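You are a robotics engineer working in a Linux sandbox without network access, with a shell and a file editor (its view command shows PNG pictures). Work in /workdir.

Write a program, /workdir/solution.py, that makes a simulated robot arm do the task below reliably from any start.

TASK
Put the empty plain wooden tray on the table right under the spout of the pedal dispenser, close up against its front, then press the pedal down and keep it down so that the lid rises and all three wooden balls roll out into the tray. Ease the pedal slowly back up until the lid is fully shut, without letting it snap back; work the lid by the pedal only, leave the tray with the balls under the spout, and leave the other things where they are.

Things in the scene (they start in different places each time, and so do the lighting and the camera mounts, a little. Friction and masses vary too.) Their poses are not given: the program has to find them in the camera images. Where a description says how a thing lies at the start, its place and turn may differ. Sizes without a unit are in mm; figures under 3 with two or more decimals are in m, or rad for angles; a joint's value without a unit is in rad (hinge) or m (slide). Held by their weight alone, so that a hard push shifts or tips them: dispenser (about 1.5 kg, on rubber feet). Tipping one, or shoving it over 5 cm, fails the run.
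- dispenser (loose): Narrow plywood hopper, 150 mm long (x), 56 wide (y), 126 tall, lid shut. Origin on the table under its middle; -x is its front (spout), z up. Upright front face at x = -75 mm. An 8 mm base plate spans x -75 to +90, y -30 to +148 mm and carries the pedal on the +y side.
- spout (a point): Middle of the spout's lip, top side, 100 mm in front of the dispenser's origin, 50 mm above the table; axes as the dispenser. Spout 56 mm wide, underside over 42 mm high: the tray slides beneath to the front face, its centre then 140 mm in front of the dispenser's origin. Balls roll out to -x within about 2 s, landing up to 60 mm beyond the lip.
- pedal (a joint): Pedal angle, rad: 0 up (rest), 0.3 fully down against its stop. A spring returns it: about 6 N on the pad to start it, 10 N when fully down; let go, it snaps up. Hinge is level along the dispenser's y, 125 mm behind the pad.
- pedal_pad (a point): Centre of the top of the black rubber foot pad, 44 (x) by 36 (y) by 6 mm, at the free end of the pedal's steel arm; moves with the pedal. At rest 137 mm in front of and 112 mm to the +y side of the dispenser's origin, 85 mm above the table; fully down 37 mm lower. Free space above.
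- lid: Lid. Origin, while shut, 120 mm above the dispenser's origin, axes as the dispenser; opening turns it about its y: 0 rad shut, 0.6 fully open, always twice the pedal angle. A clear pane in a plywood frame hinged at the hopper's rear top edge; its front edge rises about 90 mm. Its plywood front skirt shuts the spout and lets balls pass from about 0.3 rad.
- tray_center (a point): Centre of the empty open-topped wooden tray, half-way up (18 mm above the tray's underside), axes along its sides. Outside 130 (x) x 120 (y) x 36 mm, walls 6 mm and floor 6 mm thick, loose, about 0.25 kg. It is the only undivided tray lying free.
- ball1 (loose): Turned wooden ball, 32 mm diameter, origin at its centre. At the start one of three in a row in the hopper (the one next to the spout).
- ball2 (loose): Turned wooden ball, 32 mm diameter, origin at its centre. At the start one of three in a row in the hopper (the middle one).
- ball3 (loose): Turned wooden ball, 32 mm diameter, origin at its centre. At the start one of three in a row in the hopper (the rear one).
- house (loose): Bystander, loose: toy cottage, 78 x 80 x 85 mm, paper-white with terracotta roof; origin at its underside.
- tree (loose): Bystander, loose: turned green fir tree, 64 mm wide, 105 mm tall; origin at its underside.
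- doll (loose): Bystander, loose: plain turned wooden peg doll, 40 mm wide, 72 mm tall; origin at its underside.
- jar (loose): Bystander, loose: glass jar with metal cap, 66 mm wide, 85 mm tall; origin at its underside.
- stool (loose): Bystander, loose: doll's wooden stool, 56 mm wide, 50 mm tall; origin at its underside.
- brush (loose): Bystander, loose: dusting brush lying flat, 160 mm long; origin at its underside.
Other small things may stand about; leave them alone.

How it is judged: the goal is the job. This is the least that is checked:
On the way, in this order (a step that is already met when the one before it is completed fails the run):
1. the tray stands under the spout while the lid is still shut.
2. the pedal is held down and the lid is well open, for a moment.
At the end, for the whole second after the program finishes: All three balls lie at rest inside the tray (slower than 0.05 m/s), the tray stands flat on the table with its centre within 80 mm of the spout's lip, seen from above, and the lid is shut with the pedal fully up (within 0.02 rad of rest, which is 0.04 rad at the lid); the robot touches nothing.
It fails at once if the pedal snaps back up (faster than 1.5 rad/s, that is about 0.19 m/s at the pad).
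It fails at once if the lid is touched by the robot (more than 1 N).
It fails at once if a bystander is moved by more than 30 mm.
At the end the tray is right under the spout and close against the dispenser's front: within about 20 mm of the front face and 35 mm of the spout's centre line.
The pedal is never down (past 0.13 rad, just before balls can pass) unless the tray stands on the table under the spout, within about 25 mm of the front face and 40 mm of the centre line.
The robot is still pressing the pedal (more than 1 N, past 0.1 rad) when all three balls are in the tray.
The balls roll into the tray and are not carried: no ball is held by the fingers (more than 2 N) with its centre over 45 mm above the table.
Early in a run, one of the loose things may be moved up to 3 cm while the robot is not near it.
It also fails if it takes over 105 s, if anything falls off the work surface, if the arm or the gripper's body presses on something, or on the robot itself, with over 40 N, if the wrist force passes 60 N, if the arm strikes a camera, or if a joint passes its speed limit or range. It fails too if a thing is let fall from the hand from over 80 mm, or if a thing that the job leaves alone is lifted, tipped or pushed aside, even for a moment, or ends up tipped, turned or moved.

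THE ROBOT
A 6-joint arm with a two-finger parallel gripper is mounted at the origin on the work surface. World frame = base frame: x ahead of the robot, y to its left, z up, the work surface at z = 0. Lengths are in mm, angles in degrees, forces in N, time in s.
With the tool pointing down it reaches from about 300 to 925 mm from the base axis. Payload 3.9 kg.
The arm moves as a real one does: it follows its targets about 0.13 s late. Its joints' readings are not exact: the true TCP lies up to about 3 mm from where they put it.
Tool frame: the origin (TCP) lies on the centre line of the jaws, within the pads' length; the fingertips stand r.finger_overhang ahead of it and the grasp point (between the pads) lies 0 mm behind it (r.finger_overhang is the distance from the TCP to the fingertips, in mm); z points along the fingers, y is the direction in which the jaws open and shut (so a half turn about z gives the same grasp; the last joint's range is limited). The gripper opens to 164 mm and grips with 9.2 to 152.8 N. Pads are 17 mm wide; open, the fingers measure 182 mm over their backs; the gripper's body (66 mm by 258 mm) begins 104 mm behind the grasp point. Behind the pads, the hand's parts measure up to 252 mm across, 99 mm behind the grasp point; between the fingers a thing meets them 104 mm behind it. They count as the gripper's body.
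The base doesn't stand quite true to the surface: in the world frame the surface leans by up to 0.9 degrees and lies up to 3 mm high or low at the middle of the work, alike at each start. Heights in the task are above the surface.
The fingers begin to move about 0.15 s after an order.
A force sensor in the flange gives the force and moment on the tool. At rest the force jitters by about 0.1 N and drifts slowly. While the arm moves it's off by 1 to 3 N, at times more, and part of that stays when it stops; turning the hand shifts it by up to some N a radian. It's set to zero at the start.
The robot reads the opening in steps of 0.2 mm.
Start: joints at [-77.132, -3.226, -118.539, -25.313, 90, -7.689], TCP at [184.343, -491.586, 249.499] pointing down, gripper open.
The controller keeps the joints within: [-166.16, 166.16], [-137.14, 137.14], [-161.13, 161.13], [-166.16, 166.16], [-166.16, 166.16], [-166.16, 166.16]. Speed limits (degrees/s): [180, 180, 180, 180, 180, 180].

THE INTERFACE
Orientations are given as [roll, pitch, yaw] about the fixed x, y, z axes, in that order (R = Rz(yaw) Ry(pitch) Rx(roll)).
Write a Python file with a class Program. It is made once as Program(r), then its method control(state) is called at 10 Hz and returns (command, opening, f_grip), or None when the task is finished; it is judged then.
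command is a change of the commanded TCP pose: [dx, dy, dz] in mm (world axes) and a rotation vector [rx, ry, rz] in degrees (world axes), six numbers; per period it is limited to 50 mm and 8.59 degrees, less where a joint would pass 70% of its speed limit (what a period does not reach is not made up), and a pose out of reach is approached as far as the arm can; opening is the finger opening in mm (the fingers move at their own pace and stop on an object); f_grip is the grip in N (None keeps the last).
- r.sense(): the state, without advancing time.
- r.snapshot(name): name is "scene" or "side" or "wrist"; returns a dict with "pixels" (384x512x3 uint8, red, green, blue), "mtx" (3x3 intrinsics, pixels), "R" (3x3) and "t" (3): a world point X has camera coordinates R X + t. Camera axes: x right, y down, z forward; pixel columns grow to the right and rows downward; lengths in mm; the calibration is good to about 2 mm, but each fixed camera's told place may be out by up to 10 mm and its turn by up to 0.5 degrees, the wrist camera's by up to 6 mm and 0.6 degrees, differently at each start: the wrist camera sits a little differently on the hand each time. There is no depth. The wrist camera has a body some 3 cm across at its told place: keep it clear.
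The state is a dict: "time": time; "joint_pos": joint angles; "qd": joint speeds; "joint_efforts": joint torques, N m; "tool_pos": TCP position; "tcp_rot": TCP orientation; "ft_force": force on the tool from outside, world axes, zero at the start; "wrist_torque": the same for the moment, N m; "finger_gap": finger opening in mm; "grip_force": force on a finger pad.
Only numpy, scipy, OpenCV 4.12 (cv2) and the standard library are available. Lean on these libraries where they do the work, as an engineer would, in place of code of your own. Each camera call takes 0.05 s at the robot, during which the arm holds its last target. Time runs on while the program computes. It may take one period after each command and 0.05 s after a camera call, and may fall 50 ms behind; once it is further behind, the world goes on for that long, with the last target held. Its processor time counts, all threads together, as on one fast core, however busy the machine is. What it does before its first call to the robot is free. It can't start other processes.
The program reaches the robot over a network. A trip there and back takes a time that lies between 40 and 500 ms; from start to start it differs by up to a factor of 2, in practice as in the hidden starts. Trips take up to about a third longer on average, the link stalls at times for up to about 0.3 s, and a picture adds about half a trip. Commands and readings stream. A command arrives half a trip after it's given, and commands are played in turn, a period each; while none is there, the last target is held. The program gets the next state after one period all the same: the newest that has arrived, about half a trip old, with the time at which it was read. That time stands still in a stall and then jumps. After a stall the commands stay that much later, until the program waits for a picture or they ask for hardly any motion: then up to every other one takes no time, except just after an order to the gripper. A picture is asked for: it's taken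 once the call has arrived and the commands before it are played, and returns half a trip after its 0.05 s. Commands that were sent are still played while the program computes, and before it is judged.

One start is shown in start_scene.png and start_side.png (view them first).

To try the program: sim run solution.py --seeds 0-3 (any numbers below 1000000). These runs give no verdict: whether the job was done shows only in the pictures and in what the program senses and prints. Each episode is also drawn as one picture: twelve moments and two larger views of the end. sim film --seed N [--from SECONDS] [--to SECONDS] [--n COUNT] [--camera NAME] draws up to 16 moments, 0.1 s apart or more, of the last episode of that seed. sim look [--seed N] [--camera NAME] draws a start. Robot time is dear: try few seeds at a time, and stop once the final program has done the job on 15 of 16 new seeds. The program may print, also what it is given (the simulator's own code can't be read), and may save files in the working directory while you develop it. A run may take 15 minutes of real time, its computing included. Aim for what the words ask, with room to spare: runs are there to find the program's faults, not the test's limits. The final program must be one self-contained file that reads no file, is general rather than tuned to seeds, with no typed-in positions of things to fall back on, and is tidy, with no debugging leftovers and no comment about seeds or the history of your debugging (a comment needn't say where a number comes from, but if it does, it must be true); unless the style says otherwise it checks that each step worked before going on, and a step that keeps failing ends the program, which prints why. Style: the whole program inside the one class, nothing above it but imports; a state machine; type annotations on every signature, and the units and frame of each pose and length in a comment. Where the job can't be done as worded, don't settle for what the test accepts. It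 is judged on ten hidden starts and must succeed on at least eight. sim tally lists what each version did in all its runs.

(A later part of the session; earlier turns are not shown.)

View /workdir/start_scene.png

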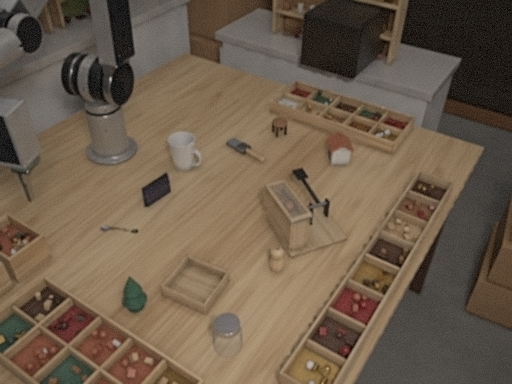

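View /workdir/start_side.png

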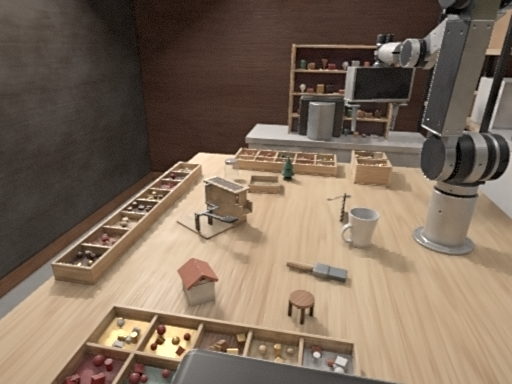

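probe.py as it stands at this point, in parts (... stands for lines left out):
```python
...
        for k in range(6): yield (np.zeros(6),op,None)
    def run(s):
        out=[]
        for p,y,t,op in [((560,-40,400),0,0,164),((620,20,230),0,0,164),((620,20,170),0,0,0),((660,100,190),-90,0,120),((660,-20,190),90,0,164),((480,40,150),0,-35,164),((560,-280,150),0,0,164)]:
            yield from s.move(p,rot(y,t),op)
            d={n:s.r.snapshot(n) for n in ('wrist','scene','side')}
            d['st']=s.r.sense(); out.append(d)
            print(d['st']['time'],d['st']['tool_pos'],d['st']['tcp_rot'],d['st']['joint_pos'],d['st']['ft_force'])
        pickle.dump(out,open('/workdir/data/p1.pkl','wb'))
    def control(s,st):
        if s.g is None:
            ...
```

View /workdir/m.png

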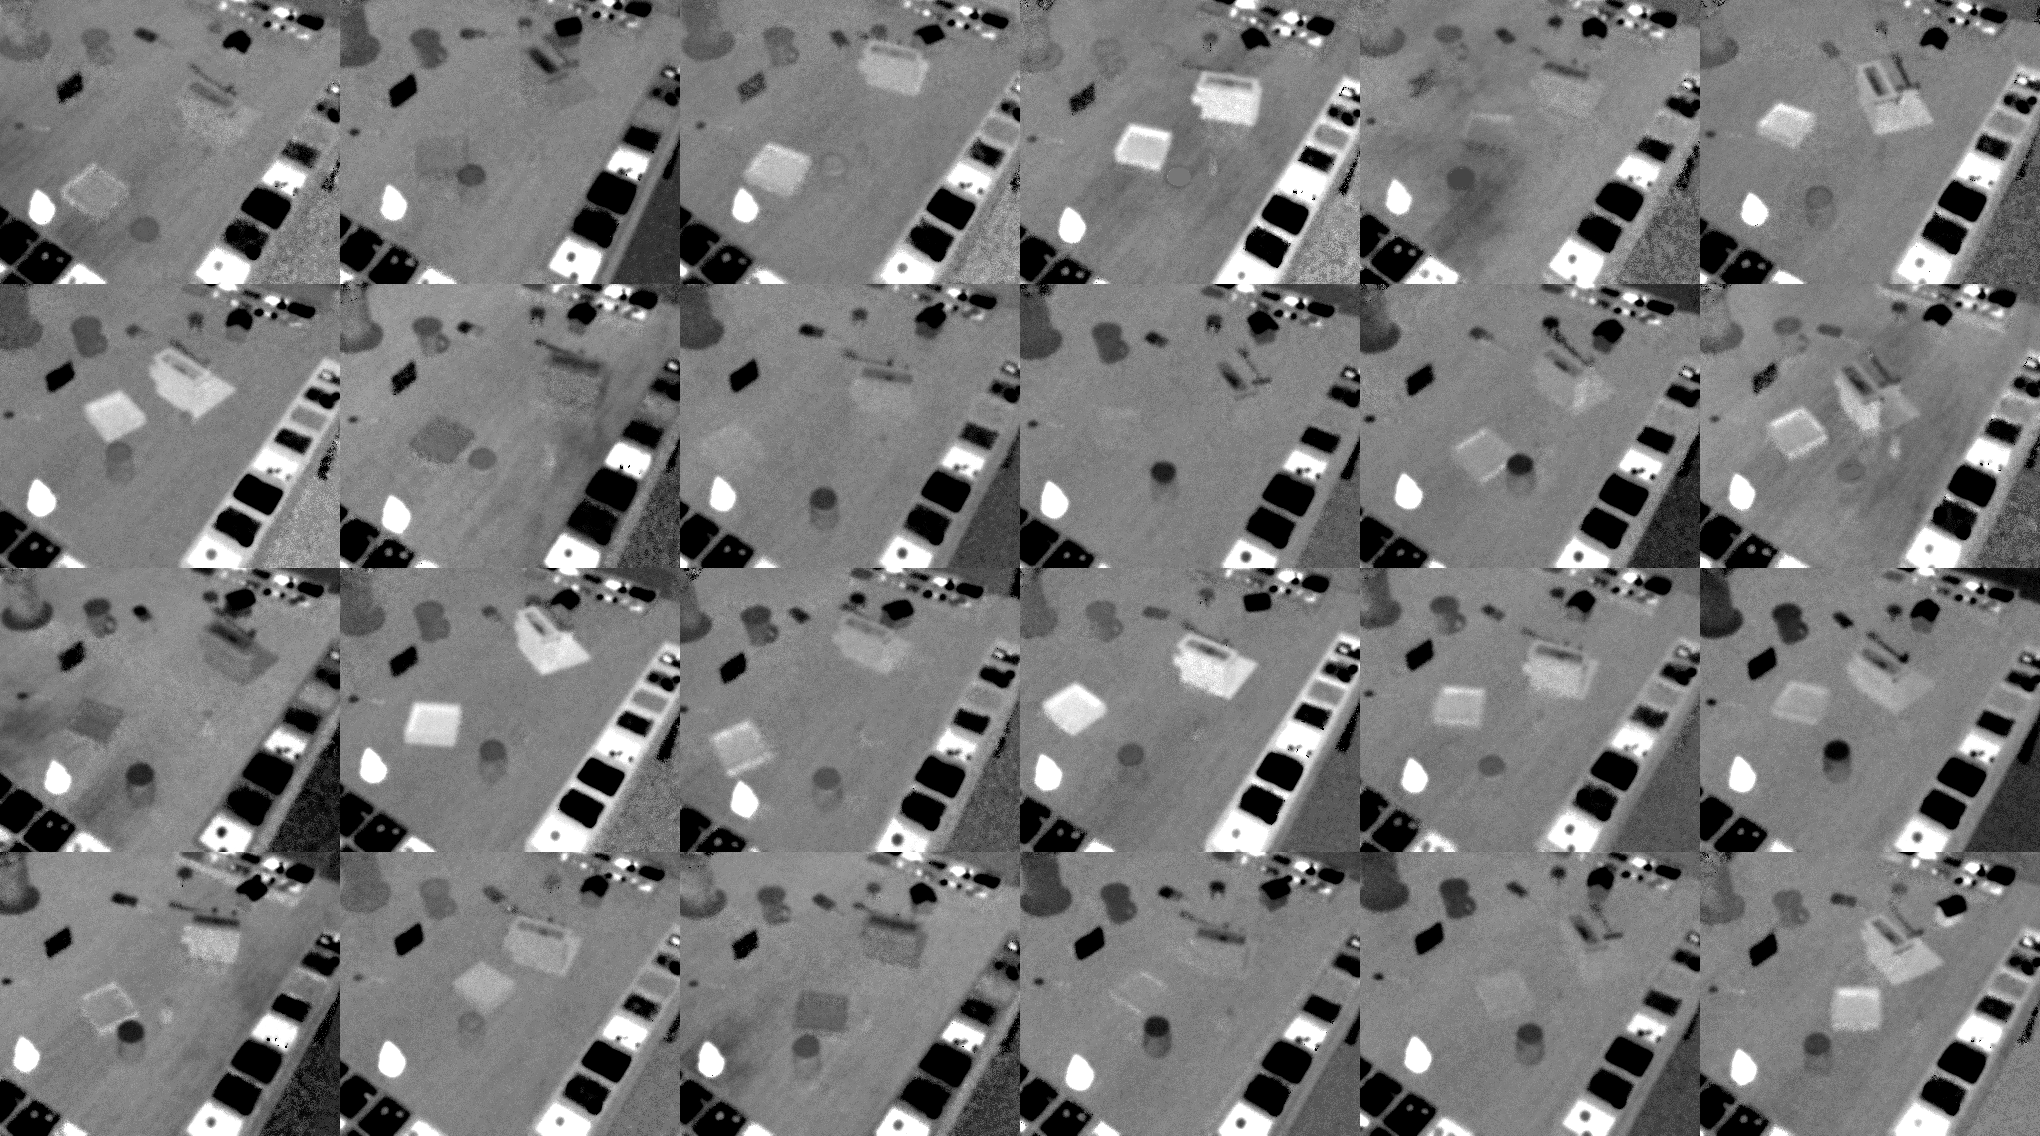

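```bash
cd /workdir; python3 - <<'E'
s=open('probe.py').read()
a=s.index('for p,y,t,op in');b=s.index('\n',a)
s=s[:a]+"for p,y,t,op in [((470,-220,250),-20,0,164),((570,-30,440),0,0,164),((600,110,260),0,0,164)]:"+s[b:]
s=s.replace("('wrist','scene','side')","(('wrist','scene','side') if len(out)==1 else ('wrist',))")
s=s.replace("            print(d['st']['time'],d['st']['tool_pos'],d['st']['tcp_rot'],d['st']['joint_pos'],d['st']['ft_force'])\n","")
s=s.replace("pickle.dump(out,open('/workdir/data/p1.pkl','wb'))","k=int(abs(out[1]['scene']['t'].sum())*1000)%100000;print(k);pickle.dump(out,open(f'/workdir/data/q_{k}.pkl','wb'))")
open('probe2.py','w').write(s)
E
sim run probe2.py --seeds 7,10,14,15,18,28 | grep -v peaks; python3 - <<'E'
import glob,pickle,cv2,numpy as np
rows=[]
for f in sorted(glob.glob('data/q_*')):
    D=pickle.load(open(f,'rb'));print(f)
    rows.append(np.hstack([cv2.resize(d['wrist']['pixels'][:255,:,::-1],None,fx=4/3,fy=4/3,interpolation=cv2.INTER_CUBIC) for d in D]))
cv2.imwrite('m.png',np.vstack(rows[:3]));cv2.imwrite('m2.png',np.vstack(rows[3:]))
E
```

View /workdir/m.png

View /workdir/m2.png

```text
seed 7: ran (9.82 s)
  printed:
    69052
seed 10: ran (9.12 s)
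  printed:
    49008
seed 14: ran (10.17 s)
  printed:
    79287
seed 15: ran (9.48 s)
  printed:
    92374
seed 18: ran (9.33 s)
  printed:
    1088
seed 28: ran (10.18 s)
  printed:
    79194
seed 7 drawn, picture: /workdir/pics/film_9_7.png
seed 10 drawn, picture: /workdir/pics/film_9_10.png
seed 14 drawn, picture: /workdir/pics/film_9_14.png
seed 15 drawn, picture: /workdir/pics/film_9_15.png
seed 18 drawn, picture: /workdir/pics/film_9_18.png
seed 28 drawn, picture: /workdir/pics/film_9_28.png
6 run
data/q_1088.pkl
data/q_49008.pkl
data/q_69052.pkl
data/q_79194.pkl
data/q_79287.pkl
data/q_92374.pkl
```

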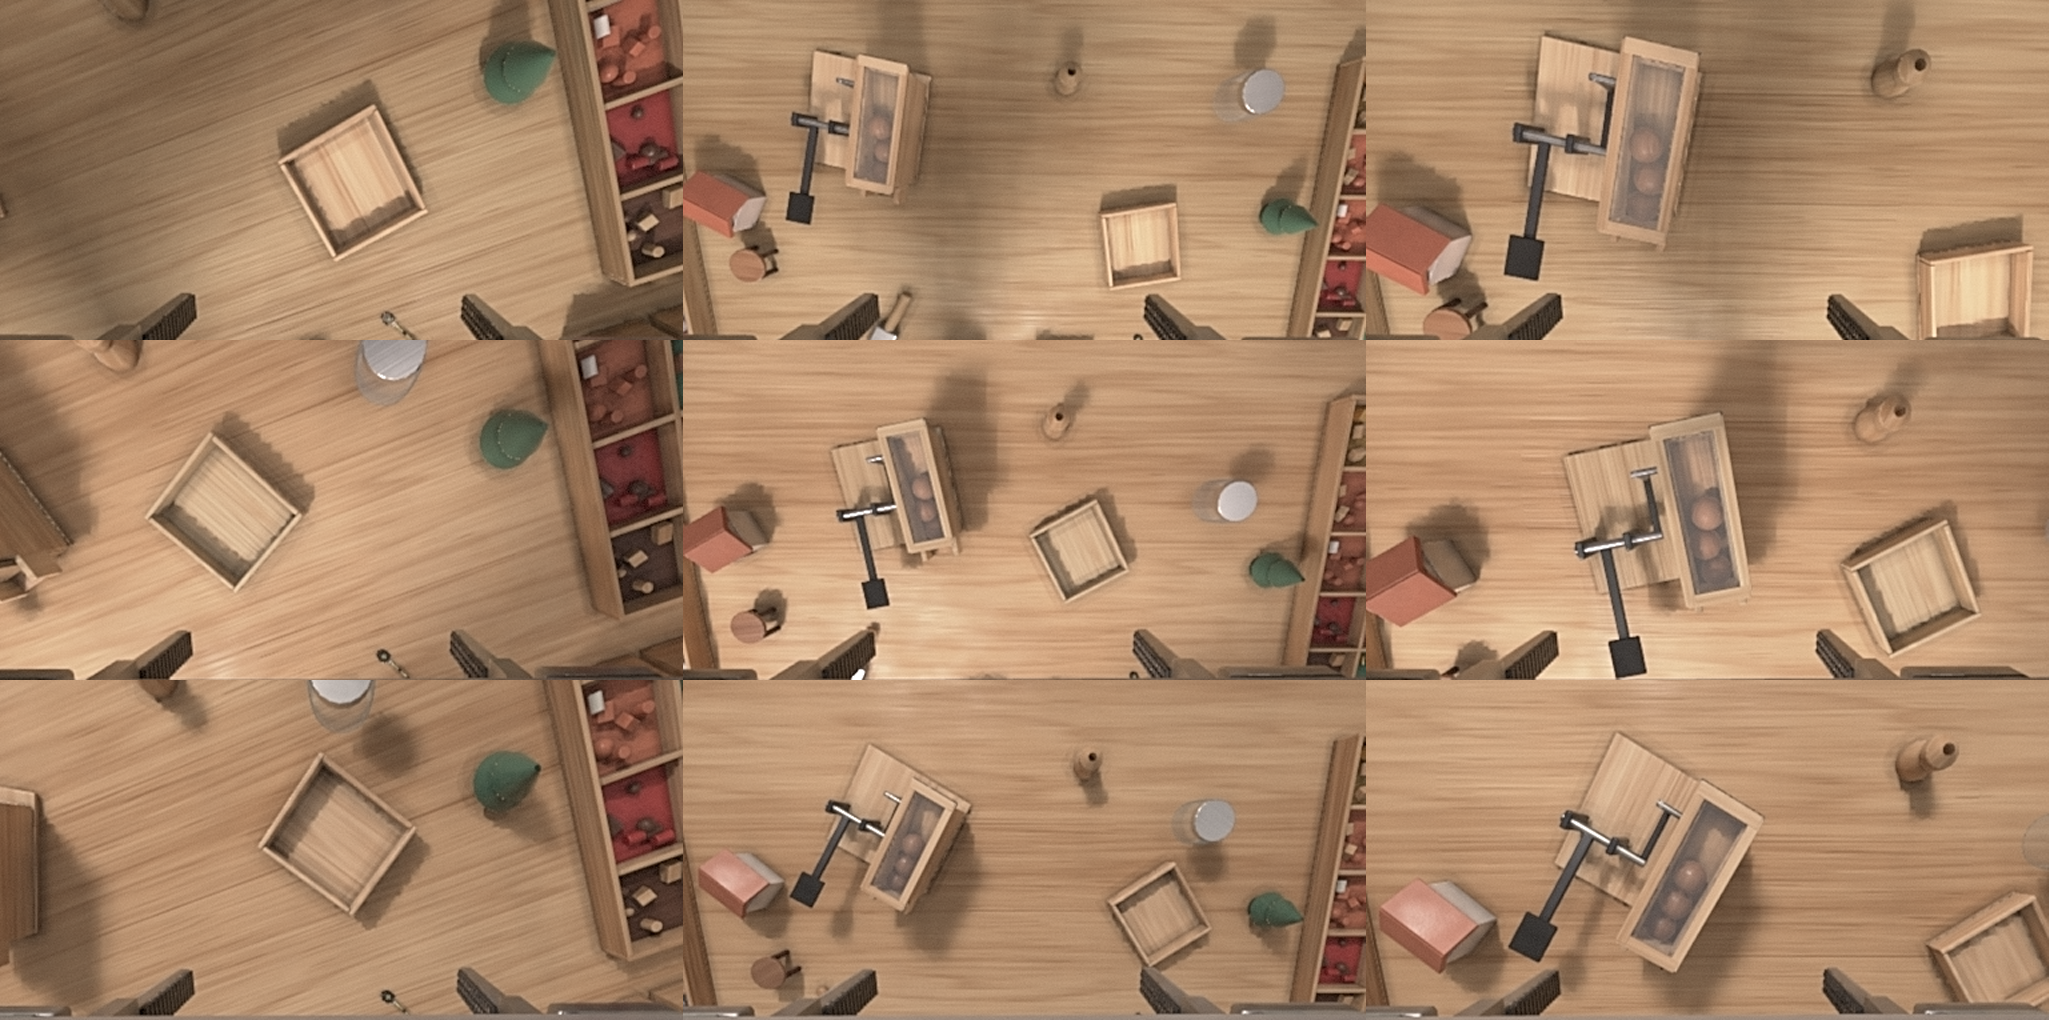

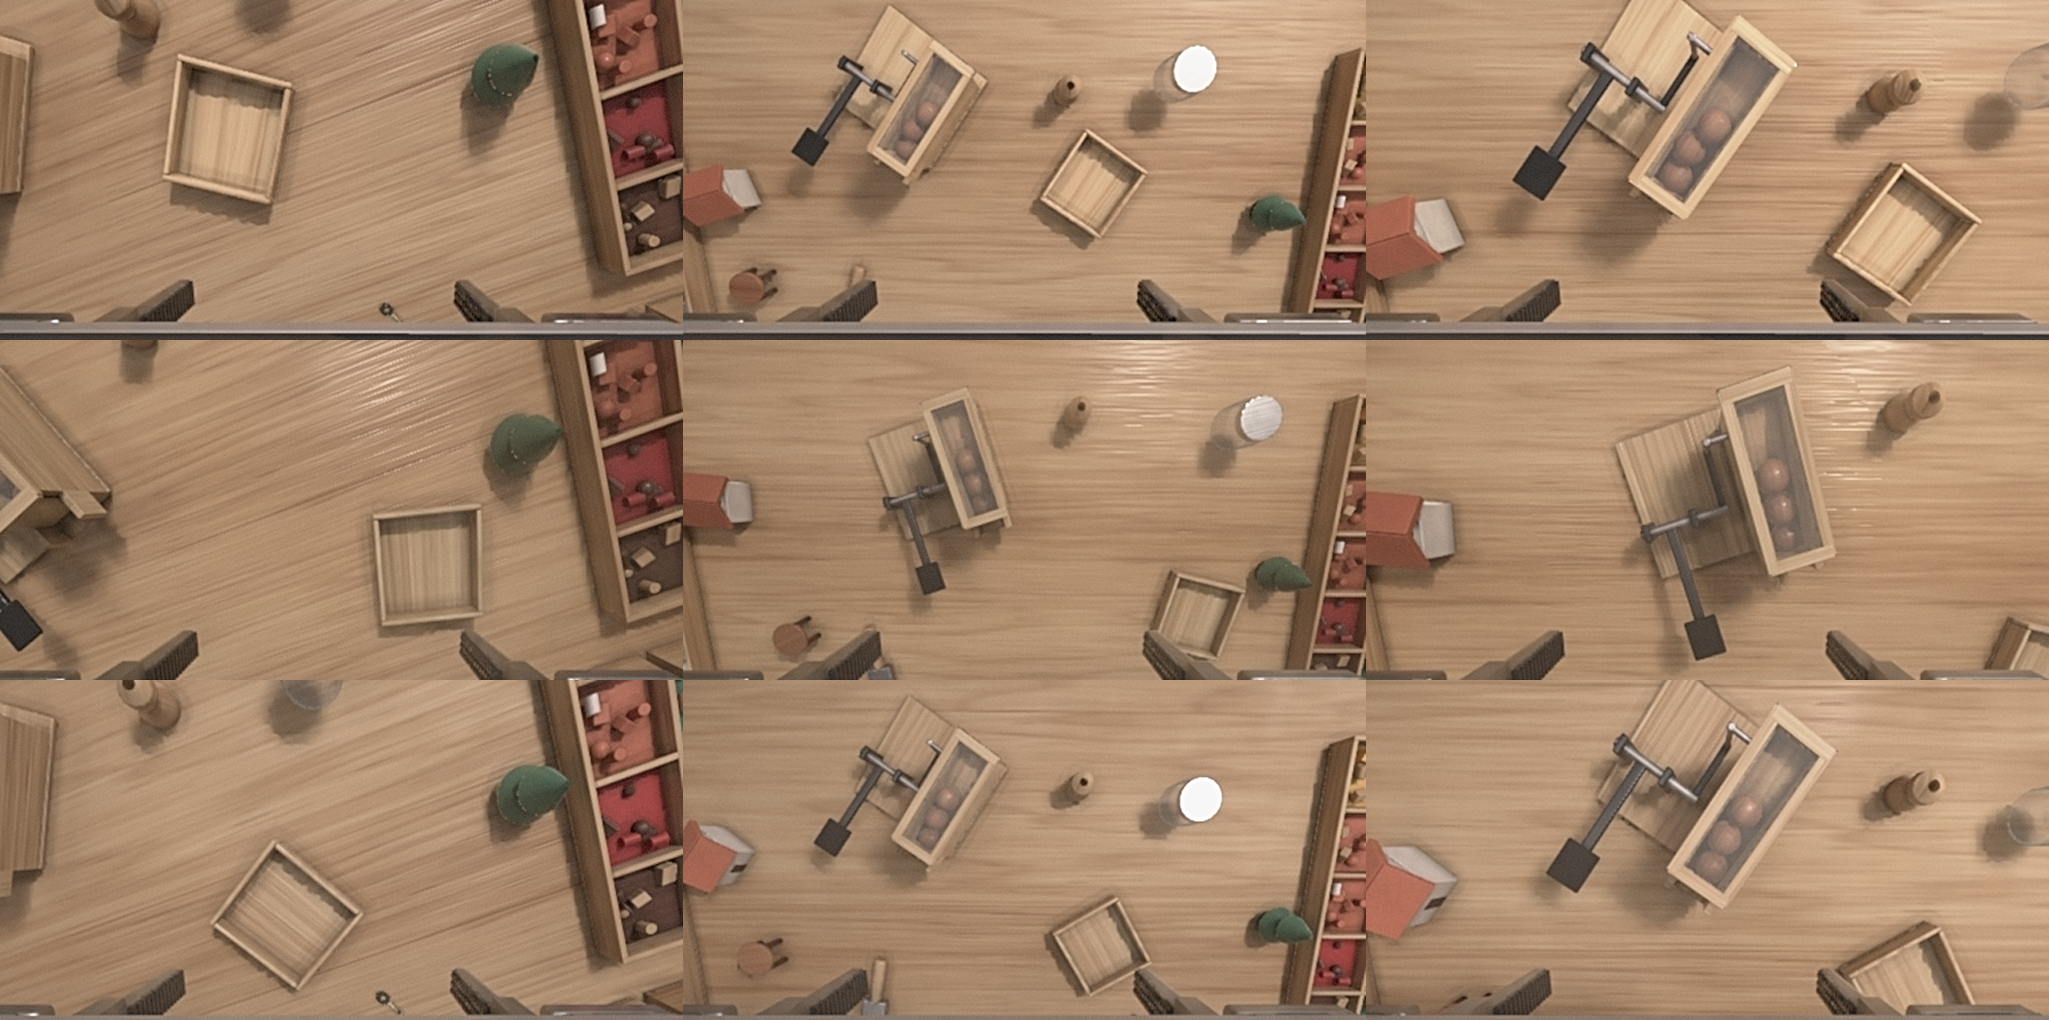

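```bash
cd /workdir; cp solution.py v1.py; python3 - <<'E'
s=open('solution.py').read()
def rep(a,b):
    global s
    assert s.count(a)==1,a
    s=s.replace(a,b)
def between(a,b,new):
    global s
    i=s.index(a);j=s.index(b,i) if b else len(s)
    s=s[:i]+new+s[j:]
rep("[x, y, z, roll, pitch, yaw] in the world frame","[x, y, z, yaw] in the world frame")
between("    class Part(NamedTuple)","    # Dispenser frame, mm.",'''    class Face(NamedTuple):
        """An upward rectangle whose sides show as brightness edges; mm, its thing's frame."""
        x: tuple
        y: tuple
        z: tuple                        # at x[0] and at x[1]
        sign: int                       # 1: brighter than its surroundings, -1: darker
        ends: bool = True               # whether the sides at x[0] and x[1] show too

    class Model(NamedTuple):
        """What a thing looks like from above."""
        faces: tuple
        period: float                   # degrees of yaw after which it looks the same

    class View(NamedTuple):
        """A wrist picture, prepared for measuring."""
        light: np.ndarray               # log of the brightness
        gaudy: np.ndarray               # True where the colour is far from that of bare wood
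        seen: np.ndarray                # 0 where the hand or its load is in the way, else 1
        mtx: np.ndarray                 # intrinsics, pixels
        rot: np.ndarray                 # told rotation, world to camera
        shift: np.ndarray               # told translation, world to camera, mm

    class Sighting(NamedTuple):
        """A model fitted to one picture."""
        view: Any
        pose: np.ndarray                # world frame, mm and degrees
        points: np.ndarray              # model points matched to an edge: mm, the thing's frame
        pixels: np.ndarray              # where each one's edge is
        normals: np.ndarray             # unit image vectors across the edge, towards the bright side
        support: float                  # share of the visible model points that are matched

    class Failure(Exception):
        """A step that cannot be made to work."""

    TRAY = Model((Face((-65, 65), (-60, 60), (36, 36), 1),              # rim, outside
                  Face((-59, 59), (-54, 54), (36, 36), -1)), 180.0)     # rim, inside
    DISPENSER = Model((Face((-81, 81), (-31, 31), (126, 126), 1),       # shut lid
                       Face((-71, 69), (-21, 21), (126, 126), -1),      # its pane
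                       Face((-159, -116), (94, 130), (85, 79), -1),     # pad at rest
                       Face((-112, -30), (106, 118), (74, 63), -1, False)), 360.0)  # pedal arm

''')
rep("    PLY_CONTRAST = 0.07                 # log(G^2 / RB) of plywood over that of the table\n","    MIN_SUPPORT = 0.6                   # share of a model's edges that must be found\n")
rep("TRAY_GAP = 3.0 ","TRAY_GAP = 4.0 ")
rep("GRASP_HEIGHT = 24.0","GRASP_HEIGHT = 31.0                 # keeps the gripper's body higher than the lid")
rep("AROUND_TRAY = 138.0","AROUND_TRAY = 133.0")
between("        self.force_limit: Optional","        self.bumped = False",'''        self.limit: Optional[np.ndarray] = None  # force (world, N) that stops the motion in hand
''')
rep('''        self.tray_views: list = []
        self.tray = np.zeros(6)         # poses, world
        self.dispenser = np.zeros(6)''','''        self.sightings: list = []       # of the tray, for the calibration
        self.tray = np.zeros(4)         # poses, world; all zero until found
        self.dispenser = np.zeros(4)''')
rep('''        if self.force_limit is not None and np.linalg.norm(self.force()) > self.force_limit:
            self.path.clear()
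            self.force_limit = None
''','''        if self.limit is not None and self.force() @ self.limit > self.limit @ self.limit:
            self.path.clear()
            self.limit = None
''')
rep('''                self.force_limit = None
                self.state''','''                self.limit = None
                self.state''')
rep("(self.start, self.feel_table, self.feel_pedal)","(self.start, self.feel_table, self.unload_tray, self.feel_pedal, self.press_pedal)")
rep("miss < 1.0 and","miss < 1.0 + 0.15 * load and")
rep("        still = np.abs",'''        load = np.linalg.norm(self.force()) if self.state == self.hold_pedal else 0.0  # the arm gives
        still = np.abs''')
rep("if miss > 3.0 or","if miss > 3.0 + 0.3 * load or")
between("        view = self.look()\n        if not self.dispenser.any()","        if self.dispenser.any() and",'''        view = self.look()
        for model, pose in ((self.DISPENSER, self.dispenser), (self.TRAY, self.tray)):
            if not pose.any():
                rough = self.search(model, view, np.r_[self.pos[:2], 0, 0] + [40, 0, 0, 0], (300, 520), 2.5)
                seen = self.locate(model, view, rough)
                if seen is not None:
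                    pose[:] = seen.pose
''')
between("        view = self.look()\n        fit = self.locate(self.TRAY, view, self.tray)","        self.opening = self.AROUND_TRAY",'''        seen = self.locate(self.TRAY, self.look(), self.tray)
        if seen is None:
            self.retry("the tray is not recognised from close by")
            self.sightings = []
            self.view_tray(0.0, self.pos[2] + 40)
            return self.measure_tray
        self.tray = seen.pose
        if not self.calibrated:
            self.sightings.append(seen)
            if len(self.sightings) == 3:
                self.calibrate()
        if not self.calibrated:
            self.view_tray(90.0 if len(self.sightings) == 1 else 0.0, self.TRAVEL_Z)
            return self.measure_tray
''')
rep("self.guard(10.0)\n        self.move(grasp","self.guard((0, 0, 8))\n        self.move(grasp")
rep('''        fit = self.locate(self.DISPENSER, self.look(), self.dispenser)
        if fit is None:''','''        seen = self.locate(self.DISPENSER, self.look(), self.dispenser)
        if seen is None:''')
rep("        self.dispenser = fit.pose\n        x = self.LIP_X","        self.dispenser = seen.pose\n        x = self.LIP_X")
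rep("self.guard(10.0)\n        self.move(np.r_","self.guard((0, 0, 8))\n        self.move(np.r_")
between('''        return self.slide_tray if''',"    def release_tray",'''        return self.unload_tray if self.feel("the table") else self.feel_table

    def unload_tray(self) -> Callable:
        """Raise the tray a hair off the table."""
        self.move(np.r_[self.pos[:2], self.contact_z + 1.5], speed=20)
        return self.slide_tray

    def slide_tray(self) -> Callable:
        """Pass the tray beneath the spout, up to the front face."""
        spot = self.place(self.dispenser, (self.FRONT_X - self.TRAY_GAP - self.TRAY_HALF_LENGTH, 0, 0))
        self.guard(self.along_dispenser(-6))
        self.move(np.r_[spot[:2], self.pos[2]], speed=22)
        return self.set_tray_down

    def set_tray_down(self) -> Callable:
        if self.bumped:
            self.bumped = False
            self.move(self.now["tool_pos"] + self.along_dispenser(-2), speed=20)
        self.move(np.r_[self.pos_after_path()[:2], self.contact_z], speed=15)
        return self.release_tray

''')
between("        view = self.look()\n        dispenser = self.fit(",'            self.retry("the tray is not recognised under','''        view = self.look()
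        dispenser = self.locate(self.DISPENSER, view, self.dispenser)
        tray = self.locate(self.TRAY, view, self.tray)
        if dispenser is None or tray is None:
''')
rep('''        x, y, _ = self.turn(self.dispenser).T @ (self.tray[:3] - self.dispenser[:3])
        gap''','''        x, y = self.tray_offset()
        gap''')
rep('''            self.opening = self.TRAY_WIDTH + 14
''','''            self.opening = self.AROUND_TRAY
''')
rep("self.opening = self.TRAY_WIDTH + 12","self.opening = self.AROUND_TRAY")
rep("        self.force_limit = 15.0\n","        self.limit = np.array([0, 0, 13.5])\n")
rep('''        fit = self.fit(self.DISPENSER, [self.look()], self.dispenser, beside=(self.TRAY, self.tray))
        if fit.support < 0.6:''','''        if self.locate(self.DISPENSER, self.look(), self.dispenser) is None:''')
between("    def guard(","        self.bumped = False",'''    def guard(self, limit: Optional[Sequence[float]]) -> None:
        """Zero the force, and drop the coming motion should it pass the vector `limit` (world, N)."""
        self.tare = np.mean(self.forces, axis=0)
        self.limit = None if limit is None else np.asarray(limit, float)
''')
between("    def near_spout","    @staticmethod\n    def middle_yaw",'''    def tray_offset(self) -> np.ndarray:
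        """The tray's x and y, mm, in the dispenser's frame."""
        return (self.turn(self.dispenser[3]).T @ (self.tray[:3] - self.dispenser[:3]))[:2]

    def near_spout(self) -> bool:
        """Whether the tray may reach beneath the spout."""
        x, y = self.tray_offset()
        return -172 < x < -120 and abs(y) < 60

    def along_dispenser(self, length: float) -> np.ndarray:
        """World vector of the given length along the dispenser's x."""
        return self.turn(self.dispenser[3])[:, 0] * length

''')
s=s.replace("self.dispenser[5]","self.dispenser[3]").replace("self.tray[5]","self.tray[3]")
between("    def aim(","    def view_tray",'''    def aim(self, target: np.ndarray, yaw: float, z: float) -> None:
        """Put the camera above `target` (world, mm), with the tool at `yaw` and the TCP at height `z`."""
        self.move(np.r_[target[:2] - self.CAMERA_AHEAD * self.turn(yaw)[:2, 0], z], yaw)

''')
s=s.replace(", z, 80)",", z)")
rep("    TRAVEL_Z =","    CAMERA_AHEAD = 80.0                 # mm along the tool's x, roughly: only for aiming\n    TRAVEL_Z =")
between("    @staticmethod\n    def turn(",None,'''    @staticmethod
    def turn(yaw: float) -> np.ndarray:
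        cos, sin = np.cos(np.radians(yaw)), np.sin(np.radians(yaw))
        return np.array([[cos, -sin, 0], [sin, cos, 0], [0, 0, 1]])

    def place(self, pose: np.ndarray, points: Any) -> np.ndarray:
        """World coordinates (mm) of `points` (mm) given in the frame `pose`."""
        return np.asarray(points, float) @ self.turn(pose[3]).T + pose[:3]

    @staticmethod
    def sides(face: Face, spacing: float) -> list:
        """Per side: points `spacing` mm apart and the unit vector to the bright side, in the thing's frame."""
        (x0, x1), (y0, y1), (z0, z1) = face[:3]
        lines = [((x0, y0, z0), (x1, y0, z1), (0, 1, 0)), ((x0, y1, z0), (x1, y1, z1), (0, -1, 0))]
        if face.ends:
            lines += [((x0, y0, z0), (x0, y1, z0), (1, 0, 0)), ((x1, y0, z1), (x1, y1, z1), (-1, 0, 0))]
        return [(np.linspace(a, b, max(int(np.linalg.norm(np.subtract(b, a)) / spacing), 4) + 2)[1:-1],
                 face.sign * np.array(inward, float)) for a, b, inward in lines]

    @staticmethod
    def camera_matrix(view: View, mount: np.ndarray) -> np.ndarray:
        """3x4 projection from the world (mm) to pixels, with the mount corrected."""
        fix = cv2.Rodrigues(np.radians(mount[3:]))[0]
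        return view.mtx @ np.c_[fix @ view.rot, fix @ view.shift + mount[:3]]

    def project(self, view: View, mount: np.ndarray, points: np.ndarray) -> np.ndarray:
        """Pixels (column, row) of world `points` (mm)."""
        camera = self.camera_matrix(view, mount)
        rays = points @ camera[:, :3].T + camera[:, 3]
        return rays[:, :2] / rays[:, 2:]

    # ------------------------------------------------------------------ vision

    def look(self) -> View:
        """Take a wrist picture and work out what the hand hides in it."""
        shot = self.r.snapshot("wrist")
        rgb = shot["pixels"].astype(np.float32) + 10
        seen = np.ones(rgb.shape[:2], np.uint8)
        view = self.View(np.log(cv2.cvtColor(rgb, cv2.COLOR_RGB2GRAY)), np.zeros(seen.shape, bool), seen,
                         shot["mtx"], shot["R"], shot["t"])
        half = self.now["finger_gap"] / 2
        boxes = [((-90, 29), (-250, 250), (-104, -99)),                 # body and fingers: mm, tool frame
                 ((-13, 13), (half - 5, half + 18), (-100, 14)),
                 ((-13, 13), (-half - 18, -half + 5), (-100, 14))]
        if self.carrying:
            boxes.append(((-70, 71), (-66, 66), (0, self.GRASP_HEIGHT)))
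        tool = Rotation.from_euler("xyz", self.now["tcp_rot"], degrees=True)
        for box in boxes:
            corners = tool.apply(list(itertools.product(*box))) + self.now["tool_pos"]
            pixels = np.rint(self.project(view, self.mount, corners)).astype(np.int32)
            cv2.fillConvexPoly(seen, cv2.convexHull(pixels), 0)
        colour = np.diff(np.log(cv2.GaussianBlur(rgb, (0, 0), 2.0)), axis=2)
        view.gaudy[:] = np.linalg.norm(colour - np.median(colour[seen > 0], axis=0), axis=2) > 0.17
        return view

    def flatten(self, view: View, image: np.ndarray, frame: np.ndarray, cell: float, size: Any) -> np.ndarray:
        """Resample `image` on the x-y plane of the world pose `frame`, at `cell` mm a pixel."""
        plane = np.vstack([np.c_[self.turn(frame[3])[:, :2] * cell, frame[:3]], [0, 0, 1]])
        return cv2.warpPerspective(image.astype(np.float32), self.camera_matrix(view, self.mount) @ plane,
                                   (int(size[0]), int(size[1])), flags=cv2.INTER_LINEAR | cv2.WARP_INVERSE_MAP)

    def edge_field(self, view: View, frame: np.ndarray, cell: float, size: Any) -> tuple:
        """Brightness gradient (x, y) on a plane as for `flatten`: unit length at any clear edge."""
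        flat = cv2.GaussianBlur(self.flatten(view, view.light, frame, cell, size), (0, 0), 0.7)
        seen = cv2.erode(self.flatten(view, view.seen, frame, cell, size), np.ones((5, 5))) > 0.99
        dx, dy = cv2.Sobel(flat, -1, 1, 0, scale=1 / 8), cv2.Sobel(flat, -1, 0, 1, scale=1 / 8)
        scale = seen / np.sqrt(dx * dx + dy * dy + np.float32(0.025 ** 2))
        return dx * scale, dy * scale

    def search(self, model: Model, view: View, near: np.ndarray, span: tuple, cell: float) -> np.ndarray:
        """World pose, within `span` (x, y; mm) of `near`, at which the model's edges match best."""
        count = (np.array(span) / cell).astype(int) * 2 + 1
        border = int(max(np.hypot(np.abs(f.x).max(), np.abs(f.y).max()) for f in model.faces) / cell) + 2
        first = near[:2] - count // 2 * cell
        layers = [(self.edge_field(view, np.r_[first - border * cell, near[2] + np.mean(face.z), 0], cell,
                                   count + 2 * border), self.sides(face, 18.0)) for face in model.faces]
        handicap = np.zeros(count[::-1], np.float32)
        if model is self.TRAY:          # the divided trays have coloured floors
            gaudy = self.flatten(view, view.gaudy, np.r_[first, near[2], 0], cell, count)
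            handicap = -20 * cv2.blur(gaudy, (int(70 / cell),) * 2)
        best, pose = -np.inf, near
        for yaw in np.arange(0, model.period, cell * 1.2):
            turn = self.turn(yaw)
            score = handicap.copy()
            for (dx, dy), sides in layers:
                for points, bright in sides:
                    nx, ny, _ = (turn @ bright).tolist()
                    across = cv2.addWeighted(dx, nx, dy, ny, 0)
                    for x, y, _ in np.rint(points @ turn.T / cell).astype(int) + border:
                        score += across[y:y + count[1], x:x + count[0]]
            _, top, _, where = cv2.minMaxLoc(score)
            if top > best:
                best, pose = top, np.r_[first + np.array(where) * cell, near[2], yaw]
        return pose

    def locate(self, model: Model, view: View, near: np.ndarray) -> Optional[Sighting]:
        """Find `model` within 50 mm of the world pose `near` and fit it; None if it is not there."""
        pose = self.search(model, view, near, (50, 50), 1.6)
        if abs(self.wrap(pose[3] - near[3])) > model.period / 2:
            pose[3] += model.period     # the same look, but the frame it had before
        for reach in (3.0, 2.0, 1.5, 1.2):
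            seen = self.match(model, view, pose, reach)
            if len(seen.points) < 40:
                return None
            pose = self.adjust([seen], pose, False)[0]
        return seen._replace(pose=pose) if seen.support > self.MIN_SUPPORT else None

    def match(self, model: Model, view: View, pose: np.ndarray, reach: float) -> Sighting:
        """Seek each visible model point's edge within `reach` pixels of where `pose` puts it."""
        sides = [side for face in model.faces for side in self.sides(face, 4.0)]
        points = np.vstack([side for side, _ in sides])
        bright = np.vstack([np.tile(vector, (len(side), 1)) for side, vector in sides])
        pixels, beside, along = (self.project(view, self.mount, self.place(pose, points + step))
                                 for step in (0, bright, np.cross(bright, (0, 0, 1))))
        along = (along - pixels) / np.linalg.norm(along - pixels, axis=1, keepdims=True)
        normals = along[:, ::-1] * (1, -1)
        normals *= np.sign(((beside - pixels) * normals).sum(axis=1, keepdims=True))
        offsets = np.arange(-6, 6.01, 0.25)
        line = pixels[:, None] + offsets[:, None] * normals[:, None]
        profile = sum(map_coordinates(view.light, (line + k * along[:, None]).T[::-1], order=1, mode="nearest").T
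                      for k in (-1, 0, 1)) / 3
        rise = 4 * gaussian_filter1d(profile, 2.5, order=1, mode="nearest")
        peak = np.where(np.abs(offsets) <= reach + 0.25, rise, -np.inf).argmax(axis=1)
        visible = map_coordinates(view.seen, line[:, 12:-12:6].T[::-1], order=0).all(axis=0)
        found = visible & (np.abs(offsets[peak]) <= reach) & (rise[np.arange(len(rise)), peak] > 0.025)
        edge = pixels + offsets[peak, None] * normals
        return self.Sighting(view, pose, points[found], edge[found], normals[found],
                             found.sum() / max(visible.sum(), len(points) / 3))

    def adjust(self, sightings: list, pose: np.ndarray, free_mount: bool) -> tuple:
        """Least-squares pose and mount for the matched edges, and the worst picture's median miss (pixels)."""
        # Unknowns: the pose, how far bright areas bleed over their edges (pixels), the mount.
        guess = np.r_[pose, 0.0, self.mount] if free_mount else np.r_[pose, 0.0]
        stiffness = np.array([0, 0, 0.3, 0, 1, 0.3, 0.3, 0.4, 3, 3, 3])[:len(guess)]

        def misses(unknowns: np.ndarray) -> list:
            mount = unknowns[5:] if free_mount else self.mount
            return [((s.pixels - self.project(s.view, mount, self.place(unknowns, s.points))) * s.normals)
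                    .sum(axis=1) + unknowns[4] for s in sightings]

        def residuals(unknowns: np.ndarray) -> np.ndarray:
            errors = np.concatenate(misses(unknowns))
            return np.r_[errors / (1 + (errors / 0.7) ** 2) ** 0.25, unknowns * stiffness]

        best = least_squares(residuals, guess, method="lm", xtol=1e-7, ftol=1e-5).x
        return best[:4], best[5:], max(np.median(np.abs(miss)) for miss in misses(best))

    def calibrate(self) -> None:
        """Fit the camera's mount to the sightings of the tray; they disagree if it moved meanwhile."""
        pose, mount, miss = self.adjust(self.sightings, self.tray, True)
        self.calibrated = miss < 0.6 and np.linalg.norm(mount[:3]) < 14
        if self.calibrated:
            self.tray, self.mount = pose, mount
        else:
            self.retry("the pictures of the tray disagree", 4)
            self.sightings = self.sightings[-1:]

    def count_balls(self, view: View) -> int:
        """Count the ball-sized circles of edges in the tray."""
        reach = int(self.BALL_RADIUS) + 4
        half = np.array([self.TRAY_HALF_LENGTH, self.TRAY_WIDTH / 2]) - 6 - self.BALL_RADIUS + 5 + reach
        frame = np.r_[self.place(self.tray, np.r_[-half, 6 + self.BALL_RADIUS]), self.tray[3]]
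        dx, dy = self.edge_field(view, frame, 1.0, 2 * half + 1)
        y, x = np.mgrid[-reach:reach + 1, -reach:reach + 1]
        ring = np.exp(-(np.hypot(x, y) - self.BALL_RADIUS) ** 2 / 2)
        ring = ring / ring.sum() * np.exp(2j * np.arctan2(y, x))
        # With angles doubled an edge counts whichever side is the brighter, and straight grain cancels.
        score = (cv2.matchTemplate(dx * dx - dy * dy, ring.real.astype(np.float32), cv2.TM_CCORR)
                 + cv2.matchTemplate(2 * dx * dy, ring.imag.astype(np.float32), cv2.TM_CCORR))
        for count in range(3):
            _, top, _, where = cv2.minMaxLoc(score)
            print(round(top,2),where)
            if top < 0.25:
                return count
            cv2.circle(score, where, int(1.6 * self.BALL_RADIUS), 0, -1)
        return 3
''')
open('solution.py','w').write(s)
E
cat > off.py <<'E'
import pickle,numpy as np,cv2,time,glob,sys
from solution import Program
np.set_printoptions(precision=2,suppress=True,linewidth=200)
class R:
    finger_overhang=11
    def snapshot(s,n): return s.shot
def mk():
    r=R();return Program(r)
def look(P,shot,st,carry=False):
    P.r.shot=shot;P.now=st;P.carrying=carry;return P.look()
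def draw(P,shot,view,items,k=2):
    im=cv2.resize(shot['pixels'][:260,:,::-1],None,fx=k,fy=k,interpolation=cv2.INTER_CUBIC)
    cs,_=cv2.findContours(cv2.resize(view.seen[:260],None,fx=k,fy=k,interpolation=0),cv2.RETR_LIST,cv2.CHAIN_APPROX_SIMPLE);cv2.drawContours(im,cs,-1,(255,255,0),1)
    for m,pose in items:
        allp=np.vstack([a for f in m.faces for a,_ in P.sides(f,4.0)])
        for pts,c in ((allp,(0,0,255)),(P.match(m,view,pose,1.2).points,(255,0,0))):
            for p in P.project(view,P.mount,P.place(pose,pts)):
                cv2.circle(im,tuple(np.rint((p+.5)*k-.5).astype(int).tolist()),1,c,-1)
    return im
if __name__=='__main__':
    rows=[]
    for f in sorted(glob.glob('data/q_*')):
        D=pickle.load(open(f,'rb'));P=mk();P.MIN_SUPPORT=0;V=[look(P,d['wrist'],d['st']) for d in D];it=[[],[],[]]
        for m,j in ((P.TRAY,0),(P.DISPENSER,2)):
            t=time.process_time();r=P.search(m,V[1],np.array([610,-30,0,0.]),(300,520),2.5);t1=time.process_time()
            a=P.locate(m,V[1],r);t2=time.process_time();b=P.locate(m,V[j],a.pose)
            print(f,r,a.pose,f'{a.support:.2f}',b.pose,f'{b.support:.2f} t {t1-t:.2f} {t2-t1:.2f}',P.adjust([b],b.pose,False)[2].round(2))
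            it[1].append((m,a.pose));it[j].append((m,b.pose))
        rows.append(np.hstack([cv2.resize(draw(P,D[i]['wrist'],V[i],it[i]),None,fx=2/3,fy=2/3,interpolation=cv2.INTER_AREA) for i in range(3)]))
    cv2.imwrite('m.png',np.vstack(rows))
E
OMP_NUM_THREADS=1 python3 off.py
```

View /workdir/m.png

```text
data/q_1088.pkl [ 517.5 -227.5    0.     9. ] [ 518.26 -228.41   -1.32    8.91] 0.95 [ 517.02 -259.49   -1.09    8.88] 0.96 t 0.19 0.07 0.17
data/q_1088.pkl [700.  157.5   0.  348. ] [699.25 155.34   4.74 347.77] 0.81 [696.56 154.66   8.56 348.13] 0.71 t 0.70 0.32 0.26
data/q_49008.pkl [ 575. -125.    0.   27.] [ 574.46 -125.58   -7.58   27.84] 0.98 [ 577.19 -127.57   -5.38   27.91] 1.00 t 0.18 0.07 0.15
data/q_49008.pkl [675.  107.5   0.   12. ] [672.09 105.92   1.69  10.86] 0.91 [672.29 107.22  -4.11  10.98] 0.66 t 0.65 0.32 0.2
data/q_69052.pkl [ 540.  -257.5    0.    33. ] [ 537.47 -259.37   -2.56   33.61] 0.95 [ 553.06 -252.31   -5.06   33.62] 0.96 t 0.18 0.08 0.16
data/q_69052.pkl [650. 120.   0. 330.] [648.48 119.74   1.85 329.89] 0.95 [649.03 119.95   5.33 330.28] 0.92 t 0.66 0.32 0.35
data/q_79194.pkl [ 620. -145.    0.  147.] [ 619.05 -145.82   -6.78  146.41] 1.00 [ 617.7  -149.78   -1.27  146.77] 0.85 t 0.18 0.07 0.14
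data/q_79194.pkl [720.   97.5   0.  324. ] [718.9   98.49   2.76 323.77] 0.96 [716.71  99.45   1.53 323.68] 0.88 t 0.68 0.32 0.53
data/q_79287.pkl [ 467.5 -327.5    0.   165. ] [ 465.41 -328.44   -5.64  165.47] 1.00 [ 444.89 -325.43   -5.57  165.68] 1.00 t 0.18 0.07 0.22
data/q_79287.pkl [707.5  40.    0.   18. ] [707.69  40.8    0.11  17.56] 0.79 [704.65  39.25   4.47  17.92] 0.85 t 0.66 0.32 0.31
data/q_92374.pkl [ 482.5 -167.5    0.    30. ] [ 483.28 -165.73   -1.49   30.24] 1.00 [ 488.75 -167.7    -0.53   30.34] 0.95 t 0.18 0.07 0.22
data/q_92374.pkl [707.5  67.5   0.  324. ] [708.81  66.87   5.37 324.96] 0.96 [708.81  65.83   4.61 324.76] 0.81 t 0.66 0.32 0.38
```

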